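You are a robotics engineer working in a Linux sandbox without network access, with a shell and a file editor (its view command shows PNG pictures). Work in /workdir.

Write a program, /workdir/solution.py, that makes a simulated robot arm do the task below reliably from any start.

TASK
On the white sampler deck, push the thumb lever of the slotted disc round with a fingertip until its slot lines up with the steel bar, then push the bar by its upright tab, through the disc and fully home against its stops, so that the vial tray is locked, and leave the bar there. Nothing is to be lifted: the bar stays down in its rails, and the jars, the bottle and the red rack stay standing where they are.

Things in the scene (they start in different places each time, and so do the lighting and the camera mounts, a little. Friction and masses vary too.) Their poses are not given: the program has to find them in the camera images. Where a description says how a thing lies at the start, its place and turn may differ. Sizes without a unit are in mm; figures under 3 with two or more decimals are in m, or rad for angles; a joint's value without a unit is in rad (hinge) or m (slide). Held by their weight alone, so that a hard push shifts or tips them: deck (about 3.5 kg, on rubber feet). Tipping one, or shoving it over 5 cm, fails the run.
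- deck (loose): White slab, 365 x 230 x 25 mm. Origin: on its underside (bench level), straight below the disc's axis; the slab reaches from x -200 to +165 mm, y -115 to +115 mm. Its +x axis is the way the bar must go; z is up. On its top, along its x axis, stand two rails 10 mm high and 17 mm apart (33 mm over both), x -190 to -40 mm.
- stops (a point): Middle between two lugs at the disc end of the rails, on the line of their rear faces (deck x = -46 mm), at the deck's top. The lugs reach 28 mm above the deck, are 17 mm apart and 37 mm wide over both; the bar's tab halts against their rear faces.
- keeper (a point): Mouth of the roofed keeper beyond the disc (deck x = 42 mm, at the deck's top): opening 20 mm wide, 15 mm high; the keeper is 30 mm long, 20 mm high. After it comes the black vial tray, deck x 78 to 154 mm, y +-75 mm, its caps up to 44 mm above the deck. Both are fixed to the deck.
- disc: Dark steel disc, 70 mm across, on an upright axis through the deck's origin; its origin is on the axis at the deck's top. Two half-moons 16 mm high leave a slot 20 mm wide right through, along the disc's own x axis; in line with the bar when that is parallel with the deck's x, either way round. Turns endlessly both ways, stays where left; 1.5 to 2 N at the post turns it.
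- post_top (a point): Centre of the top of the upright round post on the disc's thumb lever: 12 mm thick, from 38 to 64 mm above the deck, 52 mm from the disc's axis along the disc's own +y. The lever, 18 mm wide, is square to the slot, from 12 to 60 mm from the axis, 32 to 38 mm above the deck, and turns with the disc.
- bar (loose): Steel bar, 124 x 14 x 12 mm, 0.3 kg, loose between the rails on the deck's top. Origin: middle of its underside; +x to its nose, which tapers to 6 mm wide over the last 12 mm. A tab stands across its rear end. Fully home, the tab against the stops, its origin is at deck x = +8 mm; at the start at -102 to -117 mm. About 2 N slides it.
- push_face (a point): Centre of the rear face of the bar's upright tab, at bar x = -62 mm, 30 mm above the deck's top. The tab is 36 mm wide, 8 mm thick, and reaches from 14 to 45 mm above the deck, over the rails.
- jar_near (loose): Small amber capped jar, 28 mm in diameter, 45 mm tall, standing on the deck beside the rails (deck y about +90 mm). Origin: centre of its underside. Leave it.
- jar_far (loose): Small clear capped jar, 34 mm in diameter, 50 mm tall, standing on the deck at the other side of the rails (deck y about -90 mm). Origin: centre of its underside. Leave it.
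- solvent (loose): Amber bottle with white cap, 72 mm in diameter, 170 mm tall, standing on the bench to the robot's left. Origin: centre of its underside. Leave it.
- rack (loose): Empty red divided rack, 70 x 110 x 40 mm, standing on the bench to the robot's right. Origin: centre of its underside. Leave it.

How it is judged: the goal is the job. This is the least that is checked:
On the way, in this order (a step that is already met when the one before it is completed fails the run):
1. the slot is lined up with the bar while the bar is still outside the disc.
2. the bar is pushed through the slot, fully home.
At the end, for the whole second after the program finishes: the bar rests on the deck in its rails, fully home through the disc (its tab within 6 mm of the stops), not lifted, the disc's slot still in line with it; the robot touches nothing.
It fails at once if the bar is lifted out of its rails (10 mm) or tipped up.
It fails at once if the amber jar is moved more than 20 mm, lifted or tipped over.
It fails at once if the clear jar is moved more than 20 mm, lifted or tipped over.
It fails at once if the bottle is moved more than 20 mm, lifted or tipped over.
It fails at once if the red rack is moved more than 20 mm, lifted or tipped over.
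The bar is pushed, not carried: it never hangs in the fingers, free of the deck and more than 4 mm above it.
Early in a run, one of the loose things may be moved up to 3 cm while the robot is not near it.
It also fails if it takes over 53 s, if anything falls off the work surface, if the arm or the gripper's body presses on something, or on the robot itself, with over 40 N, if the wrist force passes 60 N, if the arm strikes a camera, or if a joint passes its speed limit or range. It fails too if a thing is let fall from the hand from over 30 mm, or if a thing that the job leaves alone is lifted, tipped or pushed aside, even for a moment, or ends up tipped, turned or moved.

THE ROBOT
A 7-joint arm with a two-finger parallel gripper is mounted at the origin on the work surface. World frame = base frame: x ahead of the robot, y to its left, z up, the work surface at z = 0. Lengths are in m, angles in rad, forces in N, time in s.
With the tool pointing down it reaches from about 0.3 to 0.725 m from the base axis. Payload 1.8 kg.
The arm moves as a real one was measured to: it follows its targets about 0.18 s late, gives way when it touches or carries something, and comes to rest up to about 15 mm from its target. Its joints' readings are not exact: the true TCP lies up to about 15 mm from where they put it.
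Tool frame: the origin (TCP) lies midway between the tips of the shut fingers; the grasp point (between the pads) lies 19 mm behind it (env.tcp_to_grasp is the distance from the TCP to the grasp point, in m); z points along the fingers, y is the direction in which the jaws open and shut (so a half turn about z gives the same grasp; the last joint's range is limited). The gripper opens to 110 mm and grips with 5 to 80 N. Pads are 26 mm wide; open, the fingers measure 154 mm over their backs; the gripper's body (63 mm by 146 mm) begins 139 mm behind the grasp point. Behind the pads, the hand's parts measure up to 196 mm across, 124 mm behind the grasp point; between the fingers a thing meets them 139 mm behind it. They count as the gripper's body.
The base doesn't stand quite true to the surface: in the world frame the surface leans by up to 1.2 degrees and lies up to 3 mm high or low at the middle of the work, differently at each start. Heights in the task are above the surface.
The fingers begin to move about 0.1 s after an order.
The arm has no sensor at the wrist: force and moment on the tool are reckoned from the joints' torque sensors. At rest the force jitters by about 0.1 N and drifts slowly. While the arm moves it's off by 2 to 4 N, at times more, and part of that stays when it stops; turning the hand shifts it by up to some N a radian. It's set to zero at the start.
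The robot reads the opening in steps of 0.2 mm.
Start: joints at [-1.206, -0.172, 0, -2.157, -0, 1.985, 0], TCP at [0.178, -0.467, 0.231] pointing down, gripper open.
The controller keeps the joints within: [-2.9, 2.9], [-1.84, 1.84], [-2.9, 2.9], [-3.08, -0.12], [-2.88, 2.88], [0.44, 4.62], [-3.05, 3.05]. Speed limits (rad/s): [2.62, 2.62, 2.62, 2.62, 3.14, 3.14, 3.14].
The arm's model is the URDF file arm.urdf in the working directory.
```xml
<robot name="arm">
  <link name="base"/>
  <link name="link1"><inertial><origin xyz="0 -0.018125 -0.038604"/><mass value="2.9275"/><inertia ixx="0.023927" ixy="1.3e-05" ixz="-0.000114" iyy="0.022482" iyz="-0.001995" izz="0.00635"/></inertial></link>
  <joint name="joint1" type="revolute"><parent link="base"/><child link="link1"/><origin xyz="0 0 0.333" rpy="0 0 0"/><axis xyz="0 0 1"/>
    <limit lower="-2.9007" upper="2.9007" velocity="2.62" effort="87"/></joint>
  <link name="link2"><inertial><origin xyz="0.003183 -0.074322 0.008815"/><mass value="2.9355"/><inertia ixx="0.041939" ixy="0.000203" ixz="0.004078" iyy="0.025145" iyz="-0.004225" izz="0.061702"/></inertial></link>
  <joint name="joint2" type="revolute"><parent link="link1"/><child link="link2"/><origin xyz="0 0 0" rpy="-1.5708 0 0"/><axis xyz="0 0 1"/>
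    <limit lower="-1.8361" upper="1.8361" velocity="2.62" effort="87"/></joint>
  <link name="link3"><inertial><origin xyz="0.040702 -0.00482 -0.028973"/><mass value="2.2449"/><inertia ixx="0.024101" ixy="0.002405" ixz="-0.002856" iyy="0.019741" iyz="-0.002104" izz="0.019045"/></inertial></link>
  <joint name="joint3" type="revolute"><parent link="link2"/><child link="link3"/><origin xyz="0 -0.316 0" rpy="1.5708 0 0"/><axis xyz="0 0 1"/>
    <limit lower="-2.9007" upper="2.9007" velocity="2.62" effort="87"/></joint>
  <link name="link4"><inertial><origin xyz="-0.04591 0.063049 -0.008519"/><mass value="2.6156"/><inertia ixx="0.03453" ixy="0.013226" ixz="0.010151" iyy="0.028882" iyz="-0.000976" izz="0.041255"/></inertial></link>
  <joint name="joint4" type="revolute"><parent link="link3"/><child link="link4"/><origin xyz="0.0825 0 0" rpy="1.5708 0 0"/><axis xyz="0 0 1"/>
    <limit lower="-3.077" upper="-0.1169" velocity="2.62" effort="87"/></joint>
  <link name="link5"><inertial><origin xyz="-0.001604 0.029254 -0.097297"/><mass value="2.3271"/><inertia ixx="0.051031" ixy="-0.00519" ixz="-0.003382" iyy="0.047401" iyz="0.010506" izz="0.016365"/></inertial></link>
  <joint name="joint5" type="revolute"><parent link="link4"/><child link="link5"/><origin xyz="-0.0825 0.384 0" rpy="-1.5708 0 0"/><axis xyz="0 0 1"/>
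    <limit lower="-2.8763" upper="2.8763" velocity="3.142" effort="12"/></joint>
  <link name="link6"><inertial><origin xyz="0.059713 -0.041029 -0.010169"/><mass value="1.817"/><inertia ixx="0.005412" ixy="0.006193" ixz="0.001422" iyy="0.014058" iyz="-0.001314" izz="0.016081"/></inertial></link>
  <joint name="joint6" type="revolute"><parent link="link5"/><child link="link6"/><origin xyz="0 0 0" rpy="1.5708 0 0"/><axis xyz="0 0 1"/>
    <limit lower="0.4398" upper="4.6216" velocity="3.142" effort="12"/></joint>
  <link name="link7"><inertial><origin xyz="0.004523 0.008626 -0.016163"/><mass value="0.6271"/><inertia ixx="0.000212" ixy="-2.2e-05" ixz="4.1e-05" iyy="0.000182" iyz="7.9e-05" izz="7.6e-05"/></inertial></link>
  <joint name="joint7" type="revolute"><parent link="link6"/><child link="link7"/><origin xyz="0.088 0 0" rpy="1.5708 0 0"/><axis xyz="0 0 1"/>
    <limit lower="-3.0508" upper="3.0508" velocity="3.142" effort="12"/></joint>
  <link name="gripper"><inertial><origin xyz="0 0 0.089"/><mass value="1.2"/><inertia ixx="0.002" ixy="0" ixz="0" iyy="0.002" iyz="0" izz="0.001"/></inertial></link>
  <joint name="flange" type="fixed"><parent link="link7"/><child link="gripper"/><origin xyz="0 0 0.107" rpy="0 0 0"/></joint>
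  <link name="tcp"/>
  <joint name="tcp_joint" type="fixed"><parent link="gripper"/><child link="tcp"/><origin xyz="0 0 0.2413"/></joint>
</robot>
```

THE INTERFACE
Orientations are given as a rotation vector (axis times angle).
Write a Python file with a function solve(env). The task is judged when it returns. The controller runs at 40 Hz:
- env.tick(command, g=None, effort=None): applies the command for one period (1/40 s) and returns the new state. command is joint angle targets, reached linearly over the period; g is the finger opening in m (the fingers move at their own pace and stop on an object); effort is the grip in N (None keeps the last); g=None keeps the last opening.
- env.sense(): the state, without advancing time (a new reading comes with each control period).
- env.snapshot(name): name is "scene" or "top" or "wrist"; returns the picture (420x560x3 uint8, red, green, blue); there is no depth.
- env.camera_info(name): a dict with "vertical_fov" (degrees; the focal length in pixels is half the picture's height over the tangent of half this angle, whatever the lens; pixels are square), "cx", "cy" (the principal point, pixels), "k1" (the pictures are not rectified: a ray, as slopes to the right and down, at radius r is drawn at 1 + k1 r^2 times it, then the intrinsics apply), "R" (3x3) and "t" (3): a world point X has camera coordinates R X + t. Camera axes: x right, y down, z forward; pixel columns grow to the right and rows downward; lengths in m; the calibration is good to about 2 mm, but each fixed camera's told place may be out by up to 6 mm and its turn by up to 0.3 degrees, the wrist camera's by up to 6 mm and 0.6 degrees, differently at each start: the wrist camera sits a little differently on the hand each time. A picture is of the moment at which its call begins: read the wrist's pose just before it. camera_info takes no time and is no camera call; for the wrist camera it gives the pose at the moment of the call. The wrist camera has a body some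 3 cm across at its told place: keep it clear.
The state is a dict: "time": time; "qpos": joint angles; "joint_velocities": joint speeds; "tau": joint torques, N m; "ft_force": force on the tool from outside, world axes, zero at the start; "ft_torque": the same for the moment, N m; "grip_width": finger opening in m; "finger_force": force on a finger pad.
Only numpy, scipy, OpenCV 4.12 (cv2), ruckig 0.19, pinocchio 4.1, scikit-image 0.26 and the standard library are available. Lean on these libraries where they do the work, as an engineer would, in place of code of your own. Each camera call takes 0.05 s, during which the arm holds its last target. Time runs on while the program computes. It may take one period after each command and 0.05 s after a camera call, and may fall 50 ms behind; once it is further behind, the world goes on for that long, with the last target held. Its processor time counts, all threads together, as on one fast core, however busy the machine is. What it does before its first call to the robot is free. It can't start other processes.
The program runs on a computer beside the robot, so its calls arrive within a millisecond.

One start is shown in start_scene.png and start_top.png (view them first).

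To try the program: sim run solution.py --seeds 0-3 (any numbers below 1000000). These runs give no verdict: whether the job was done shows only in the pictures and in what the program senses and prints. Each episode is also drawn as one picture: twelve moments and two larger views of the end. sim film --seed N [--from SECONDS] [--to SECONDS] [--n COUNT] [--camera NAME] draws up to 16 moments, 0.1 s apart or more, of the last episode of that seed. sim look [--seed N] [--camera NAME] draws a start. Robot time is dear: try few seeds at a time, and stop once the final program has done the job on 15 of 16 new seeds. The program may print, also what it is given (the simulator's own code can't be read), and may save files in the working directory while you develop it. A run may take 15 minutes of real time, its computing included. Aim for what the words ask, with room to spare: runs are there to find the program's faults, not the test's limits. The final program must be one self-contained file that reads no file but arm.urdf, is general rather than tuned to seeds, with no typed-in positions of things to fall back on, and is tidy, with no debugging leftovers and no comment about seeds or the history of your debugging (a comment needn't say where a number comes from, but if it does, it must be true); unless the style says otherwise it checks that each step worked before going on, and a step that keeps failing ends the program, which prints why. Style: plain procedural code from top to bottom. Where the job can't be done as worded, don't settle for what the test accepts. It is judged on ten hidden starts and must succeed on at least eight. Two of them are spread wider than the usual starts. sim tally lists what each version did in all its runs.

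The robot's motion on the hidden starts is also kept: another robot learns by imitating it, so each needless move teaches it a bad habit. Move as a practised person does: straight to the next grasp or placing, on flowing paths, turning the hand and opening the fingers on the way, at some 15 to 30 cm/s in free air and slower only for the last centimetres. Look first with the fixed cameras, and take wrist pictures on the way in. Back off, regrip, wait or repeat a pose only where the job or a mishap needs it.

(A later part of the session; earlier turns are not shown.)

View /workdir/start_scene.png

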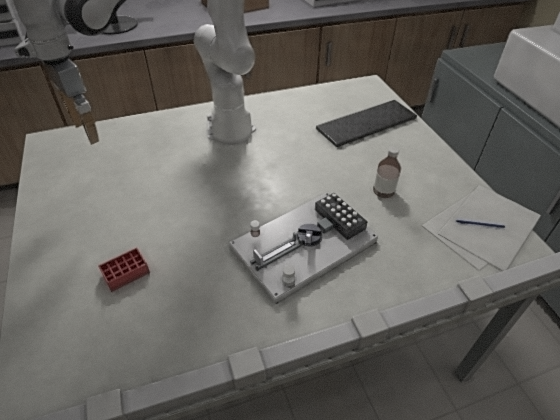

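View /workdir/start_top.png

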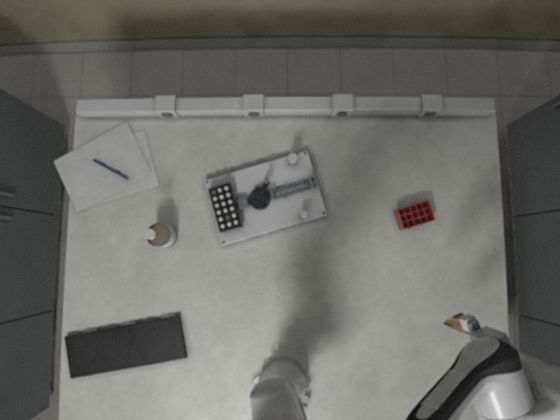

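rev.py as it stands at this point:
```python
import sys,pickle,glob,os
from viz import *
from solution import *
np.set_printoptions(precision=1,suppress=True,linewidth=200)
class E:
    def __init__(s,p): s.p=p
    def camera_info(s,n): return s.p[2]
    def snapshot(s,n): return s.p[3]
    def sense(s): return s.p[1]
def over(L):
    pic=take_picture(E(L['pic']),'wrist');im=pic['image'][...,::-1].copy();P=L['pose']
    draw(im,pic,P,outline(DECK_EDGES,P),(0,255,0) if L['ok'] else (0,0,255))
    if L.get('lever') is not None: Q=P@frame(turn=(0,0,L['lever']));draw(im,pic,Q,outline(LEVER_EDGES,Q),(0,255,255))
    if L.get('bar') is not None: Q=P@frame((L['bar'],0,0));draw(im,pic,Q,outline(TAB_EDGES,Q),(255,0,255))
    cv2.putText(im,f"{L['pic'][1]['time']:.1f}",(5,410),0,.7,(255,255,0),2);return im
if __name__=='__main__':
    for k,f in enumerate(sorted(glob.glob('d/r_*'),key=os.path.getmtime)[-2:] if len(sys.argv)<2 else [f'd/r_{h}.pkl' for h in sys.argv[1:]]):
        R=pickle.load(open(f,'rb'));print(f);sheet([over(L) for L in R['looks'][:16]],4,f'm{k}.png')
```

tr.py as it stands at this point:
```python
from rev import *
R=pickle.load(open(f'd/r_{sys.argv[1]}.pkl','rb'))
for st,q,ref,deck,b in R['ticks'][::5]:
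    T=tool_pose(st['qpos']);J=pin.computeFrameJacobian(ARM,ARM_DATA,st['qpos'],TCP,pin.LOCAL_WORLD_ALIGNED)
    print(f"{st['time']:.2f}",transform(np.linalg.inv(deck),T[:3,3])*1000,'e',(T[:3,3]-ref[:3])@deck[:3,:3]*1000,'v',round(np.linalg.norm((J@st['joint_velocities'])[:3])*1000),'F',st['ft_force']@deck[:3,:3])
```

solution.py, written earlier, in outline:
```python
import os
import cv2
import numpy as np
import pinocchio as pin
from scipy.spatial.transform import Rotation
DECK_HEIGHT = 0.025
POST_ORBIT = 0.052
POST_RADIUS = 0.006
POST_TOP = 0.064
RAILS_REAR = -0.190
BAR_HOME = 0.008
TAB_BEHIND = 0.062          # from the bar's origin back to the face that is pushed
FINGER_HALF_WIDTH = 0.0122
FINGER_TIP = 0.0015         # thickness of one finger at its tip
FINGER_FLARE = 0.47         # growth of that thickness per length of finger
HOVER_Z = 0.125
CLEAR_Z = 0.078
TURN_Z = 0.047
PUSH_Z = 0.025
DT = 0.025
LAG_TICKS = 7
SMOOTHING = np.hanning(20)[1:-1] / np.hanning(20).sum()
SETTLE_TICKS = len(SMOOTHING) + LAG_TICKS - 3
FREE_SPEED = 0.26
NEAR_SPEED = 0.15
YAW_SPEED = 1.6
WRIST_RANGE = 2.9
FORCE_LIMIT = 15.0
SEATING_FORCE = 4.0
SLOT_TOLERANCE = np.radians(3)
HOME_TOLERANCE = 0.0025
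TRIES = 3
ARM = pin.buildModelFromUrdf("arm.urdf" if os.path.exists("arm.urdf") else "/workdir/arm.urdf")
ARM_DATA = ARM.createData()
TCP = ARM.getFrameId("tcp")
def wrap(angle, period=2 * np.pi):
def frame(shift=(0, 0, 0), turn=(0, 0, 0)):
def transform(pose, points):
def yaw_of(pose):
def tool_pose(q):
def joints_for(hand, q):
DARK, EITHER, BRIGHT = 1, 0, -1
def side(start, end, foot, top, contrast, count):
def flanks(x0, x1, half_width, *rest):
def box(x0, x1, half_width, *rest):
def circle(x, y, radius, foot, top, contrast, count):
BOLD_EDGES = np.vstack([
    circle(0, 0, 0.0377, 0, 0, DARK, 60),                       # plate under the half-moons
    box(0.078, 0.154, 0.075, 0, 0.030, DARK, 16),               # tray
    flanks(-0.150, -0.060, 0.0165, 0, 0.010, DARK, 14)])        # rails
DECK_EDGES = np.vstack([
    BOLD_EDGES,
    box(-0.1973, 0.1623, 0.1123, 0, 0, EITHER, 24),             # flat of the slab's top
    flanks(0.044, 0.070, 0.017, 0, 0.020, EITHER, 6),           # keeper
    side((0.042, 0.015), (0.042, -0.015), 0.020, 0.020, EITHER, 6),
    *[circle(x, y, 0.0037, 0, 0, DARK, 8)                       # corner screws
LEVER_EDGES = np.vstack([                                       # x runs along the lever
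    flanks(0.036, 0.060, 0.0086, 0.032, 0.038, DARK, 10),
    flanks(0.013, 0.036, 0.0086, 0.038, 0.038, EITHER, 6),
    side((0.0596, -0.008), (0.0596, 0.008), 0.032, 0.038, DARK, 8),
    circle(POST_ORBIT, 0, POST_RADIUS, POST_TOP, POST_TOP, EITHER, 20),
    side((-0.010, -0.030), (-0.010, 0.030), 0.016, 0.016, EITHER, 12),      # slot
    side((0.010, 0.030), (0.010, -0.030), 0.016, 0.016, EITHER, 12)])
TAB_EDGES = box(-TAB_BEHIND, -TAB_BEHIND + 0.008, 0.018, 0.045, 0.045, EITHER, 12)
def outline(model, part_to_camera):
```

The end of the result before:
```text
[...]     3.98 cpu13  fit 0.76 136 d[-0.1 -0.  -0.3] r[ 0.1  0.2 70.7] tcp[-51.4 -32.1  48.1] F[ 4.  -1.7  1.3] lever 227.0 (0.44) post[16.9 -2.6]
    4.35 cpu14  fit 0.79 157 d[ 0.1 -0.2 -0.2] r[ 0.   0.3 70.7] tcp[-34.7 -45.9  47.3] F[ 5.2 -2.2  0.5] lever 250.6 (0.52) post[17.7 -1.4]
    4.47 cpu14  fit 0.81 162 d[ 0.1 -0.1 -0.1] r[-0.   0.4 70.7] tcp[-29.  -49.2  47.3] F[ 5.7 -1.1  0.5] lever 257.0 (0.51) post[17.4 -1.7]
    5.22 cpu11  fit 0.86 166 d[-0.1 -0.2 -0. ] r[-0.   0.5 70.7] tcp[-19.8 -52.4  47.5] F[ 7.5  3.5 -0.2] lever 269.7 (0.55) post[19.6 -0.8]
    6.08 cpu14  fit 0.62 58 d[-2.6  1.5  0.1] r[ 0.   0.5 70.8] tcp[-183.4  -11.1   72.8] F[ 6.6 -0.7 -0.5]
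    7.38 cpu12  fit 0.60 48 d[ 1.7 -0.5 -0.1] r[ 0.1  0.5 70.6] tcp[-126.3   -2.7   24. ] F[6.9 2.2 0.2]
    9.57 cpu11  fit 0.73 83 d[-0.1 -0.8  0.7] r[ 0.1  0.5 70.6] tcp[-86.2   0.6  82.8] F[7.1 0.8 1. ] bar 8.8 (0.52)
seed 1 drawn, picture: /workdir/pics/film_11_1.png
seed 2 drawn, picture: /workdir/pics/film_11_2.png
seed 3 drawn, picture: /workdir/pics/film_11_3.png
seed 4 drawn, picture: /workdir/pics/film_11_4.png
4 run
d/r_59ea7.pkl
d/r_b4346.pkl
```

```bash
cd /workdir; cat > st.py <<'E'
from rev import *
import solution as S
S.tick=lambda *a,**k:None
rng=np.random.default_rng(0)
for f in sorted(glob.glob('d/r_*'),key=os.path.getmtime):
    R=pickle.load(open(f,'rb'));o=[]
    for L in R['looks']:
        if L.get('lever') is None: continue
        run=dict(env=E(L['pic']),state=L['pic'][1],mount=L['mount'],deck=L['after']);p=look(run)
        if p is None: continue
        a=np.radians(np.arange(360));s=placement_scores(p,p['deck'],LEVER_EDGES,a,0.);o.append(f"{s.max():.2f}/{s[abs(wrap(a-a[s.argmax()]))>.2].max():.2f}")
    L=R['looks'][0];e=[]
    for i in range(12):
        a=i*np.pi/6;run=dict(env=E(L['pic']),state=L['pic'][1],mount=L['mount'],deck=L['before']@frame((.03*np.cos(a),.03*np.sin(a),rng.uniform(-.005,.005)),(0,0,rng.uniform(-.15,.15))))
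        e.append(np.linalg.norm(run['deck'][:3,3]-L['after'][:3,3])*1000 if look(run,True) else -1)
    print(f,*o,'\n    ',np.array(e))
E
python st.py; python tr.py 6e180 | sed -n 18,90p; sim film --seed 1 --from 2.5 --to 10.5 --n 12
```

View /workdir/pics/film_11_1.png

```text
d/r_4d87e.pkl 0.45/0.38 0.62/0.32 0.51/0.29 0.48/0.35 0.52/0.31 0.49/0.31 0.51/0.30 0.61/0.25 
     [-1.   6.8  6.9  7.2  8.2  7.  -1.   6.7  7.  12.9 -1.   7.3]
d/r_dc35e.pkl 0.61/0.28 0.56/0.28 0.54/0.24 0.51/0.25 0.51/0.29 0.49/0.25 
     [0.1 0.4 3.1 0.2 0.2 0.  0.1 0.3 0.  0.  0.1 2. ]
d/r_6e180.pkl 0.35/0.25 0.37/0.28 0.37/0.24 0.37/0.22 0.47/0.25 0.53/0.25 0.53/0.24 
     [0.4 0.4 0.5 0.2 0.1 0.3 0.  0.3 0.3 0.5 0.1 0.1]
d/r_59ea7.pkl 0.46/0.32 0.54/0.29 0.45/0.29 0.40/0.30 0.44/0.27 0.50/0.25 0.51/0.25 0.55/0.26 
     [0.  0.7 0.8 0.3 0.3 0.7 0.4 0.3 0.5 0.2 0.3 0.2]
d/r_b4346.pkl 0.52/0.29 0.57/0.29 0.49/0.29 0.45/0.31 0.45/0.31 0.54/0.34 0.56/0.31 0.55/0.30 
     [0.2 2.2 0.3 0.9 0.4 0.6 0.1 0.1 0.1 0.1 0.7 0.4]
2.35 [-225.   169.6  153.2] e [2.6 3.8 0.8] v 257 F [ 7.  -2.3 -1.1]
2.48 [-202.9  147.2  147.5] e [ 3.3  5.7 -1.1] v 256 F [ 8.   0.1 -1.4]
2.60 [-182.3  122.5  145.7] e [2.6 5.3 0.9] v 260 F [ 7.8  0.7 -1.1]
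2.73 [-161.6   97.4  143.5] e [2.  4.4 2.6] v 260 F [ 7.2  2.4 -1. ]
2.85 [-140.1   73.7  138.8] e [2.2 5.  1.8] v 256 F [6.1 2.  0.7]
2.98 [-118.5   50.5  133.8] e [2.4 6.1 0.7] v 256 F [ 6.7  2.2 -0. ]
3.15 [-72.5  27.3 121.4] e [1.4 6.8 1.1] v 212 F [ 7.4  1.5 -0.3]
3.33 [-58.3   7.9 116.4] e [ 2.1  3.5 -1.4] v 85 F [7.8 2.9 1.1]
3.45 [-58.8   3.4 109.5] e [ 3.2  0.9 -1.3] v 77 F [7.1 2.5 1.7]
3.58 [-64.4   1.3  99.9] e [ 2.8 -0.   3.6] v 108 F [6.9 1.2 1.5]
3.70 [-70.   -1.6  85.9] e [ 0.4 -1.9  5.5] v 142 F [ 5.7  2.7 -1.1]
3.83 [-71.1  -1.9  67.4] e [-0.6 -2.1  1. ] v 149 F [ 7.   2.1 -2. ]
3.95 [-70.6   0.6  52.2] e [-1.2 -0.5 -2.5] v 91 F [5.8 2.3 0.3]
4.08 [-68.6   3.3  46.2] e [-2.3 -0.7 -2. ] v 34 F [ 7.4  3.  -1.3]
4.25 [-64.2   6.1  45.7] e [-2.9 -5.4 -2.1] v 47 F [ 5.9  2.6 -0.3]
4.38 [-60.5  12.1  45.7] e [-1.9 -5.8 -2.1] v 55 F [ 3.9  2.4 -2.1]
4.55 [-57.8  22.1  46.6] e [-3.5 -4.5 -0.7] v 70 F [ 5.5  0.1 -1.9]
4.67 [-53.2  29.6  46.4] e [-3.1 -2.6 -0.5] v 72 F [ 4.4  1.2 -0. ]
4.80 [-47.7  36.4  46.4] e [-2.3 -0.9 -0.5] v 68 F [4.1 0.  0.4]
4.97 [-40.   43.4  46.2] e [-1.6  0.2 -0.3] v 56 F [ 3.1  2.  -0.5]
5.10 [-34.3  47.2  46.1] e [-1.6  0.6 -0.5] v 56 F [ 4.2 -0.   1.1]
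5.28 [-27.   50.8  46. ] e [-0.8  0.9 -0.5] v 51 F [ 4.7  0.5 -0.3]
5.40 [-22.6  52.2  46. ] e [ 0.   1.3 -0.6] v 22 F [3.  1.8 1.3]
5.53 [-19.9  52.6  46.2] e [-0.   0.9 -0.6] v 15 F [5.1 2.2 0.4]
5.65 [-18.6  52.9  46.2] e [-0.3  0.9 -0.7] v 7 F [ 5.7  3.7 -0.3]
5.78 [-18.4  52.8  46.4] e [-0.   0.8 -0.6] v 3 F [5.5 3.1 0.3]
5.90 [-19.4  52.3  47.4] e [ 3.9  0.1 -0.3] v 31 F [ 8.8  2.5 -0.2]
6.08 [-30.3  49.7  55.9] e [ 6.9 -2.5 -3.2] v 123 F [ 8.4 -0.1  0.2]
6.20 [-46.7  49.6  67.4] e [ 3.5 -0.3 -4.4] v 193 F [10.5  3.2 -0.2]
6.33 [-70.   44.9  79.6] e [3.6 2.  2.4] v 230 F [9.4 1.4 0.1]
6.45 [-98.1  37.1  86.6] e [5.4 4.  8.8] v 249 F [8.5 0.7 1.5]
6.58 [-129.2   28.8   85.3] e [4.9 5.7 7.5] v 265 F [ 8.4  0.3 -0.4]
6.70 [-160.2   18.6   80.6] e [4.2 5.5 2.8] v 254 F [7.1 3.  0.7]
6.88 [-189.6    4.6   74.3] e [3.8 4.  0.8] v 147 F [6.1 0.  0.9]
7.00 [-198.2    3.2   62.9] e [2.  4.9 4.2] v 119 F [ 5.3 -1.2  2.4]
7.12 [-198.     2.4   46.7] e [2.3 4.1 5.6] v 138 F [6.4 2.4 1.5]
7.25 [-195.9    0.6   31.2] e [2.1 2.2 1.7] v 106 F [ 7.6  2.2 -0.9]
7.38 [-192.1   -0.4   23.2] e [-0.   0.7 -2.9] v 43 F [5.3 1.1 0.7]
7.50 [-185.9   -2.8   23.7] e [-1.7 -2.3 -1.8] v 67 F [7.7 1.9 0.5]
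7.62 [-176.6   -5.2   25.2] e [-2.5 -5.1  0.1] v 91 F [ 5.3 -0.1 -0.7]
7.75 [-163.3   -4.    25.1] e [-2.2 -4.   0.1] v 118 F [ 4.4 -0.1  2.2]
7.88 [-148.    -2.7   24.9] e [-0.8 -2.7 -0.1] v 125 F [ 5.3  0.2 -0.1]
8.00 [-133.2   -2.5   25. ] e [ 0.1 -2.5 -0. ] v 113 F [ 5.2 -0.3  0.7]
8.18 [-115.3   -2.3   26. ] e [-0.5 -2.7  0.1] v 106 F [ 6.  -0.5  1.3]
8.30 [-102.1   -2.3   25.9] e [-1.2 -2.6  0. ] v 110 F [4.6 1.4 0.9]
8.43 [-88.4  -1.9  25.8] e [-0.9 -2.2 -0. ] v 106 F [ 6.8  1.9 -0.7]
8.55 [-77.2  -1.3  25.7] e [ 0.4 -1.6 -0.1] v 70 F [7.  1.2 1.2]
8.68 [-71.3  -0.7  25.7] e [ 1. -1.  0.] v 27 F [6.4 1.6 0.6]
8.80 [-69.2  -0.6  25.6] e [-0.7 -0.7  0.2] v 12 F [6.9 1.  0.6]
8.93 [-67.   -0.5  25.5] e [-2.3 -0.6  0.3] v 26 F [6.1 1.5 1.2]
9.05 [-64.5  -0.4  25.3] e [-2.4 -0.5  0.3] v 3 F [ 3.1  0.4 -0.6]
9.18 [-64.5  -0.4  25.3] e [-3.2 -0.4  0.3] v 1 F [1.9 0.8 0.6]
9.30 [-64.4  -0.4  25.3] e [-3.2 -0.4  0.3] v 2 F [1.8 0.7 0.6]
9.43 [-64.4  -0.4  25.3] e [-3.  -0.4  0.3] v 2 F [1.9 0.9 0.3]
9.55 [-64.6  -0.4  25.5] e [ 0.7 -0.3 -0.1] v 5 F [ 5.   0.5 -0.8]
9.68 [-65.6  -1.5  28.4] e [ 8.5 -1.1 -3.1] v 57 F [ 8.1 -0.5 -1.1]
9.80 [-71.9  -0.   39.5] e [ 9.5  0.4 -6.8] v 149 F [ 7.9  3.2 -1. ]
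9.93 [-81.1   1.5  59.1] e [ 4.9  1.9 -4.7] v 186 F [ 6.8  1.7 -0.3]
10.05 [-86.2   0.8  77.6] e [2.6 1.2 2.5] v 109 F [ 6.  -0.6  2.3]
10.18 [-86.4   0.3  83.6] e [3.1 0.7 5.6] v 8 F [ 6.1 -0.4  2.1]
picture: /workdir/pics/part_0_1.png
```

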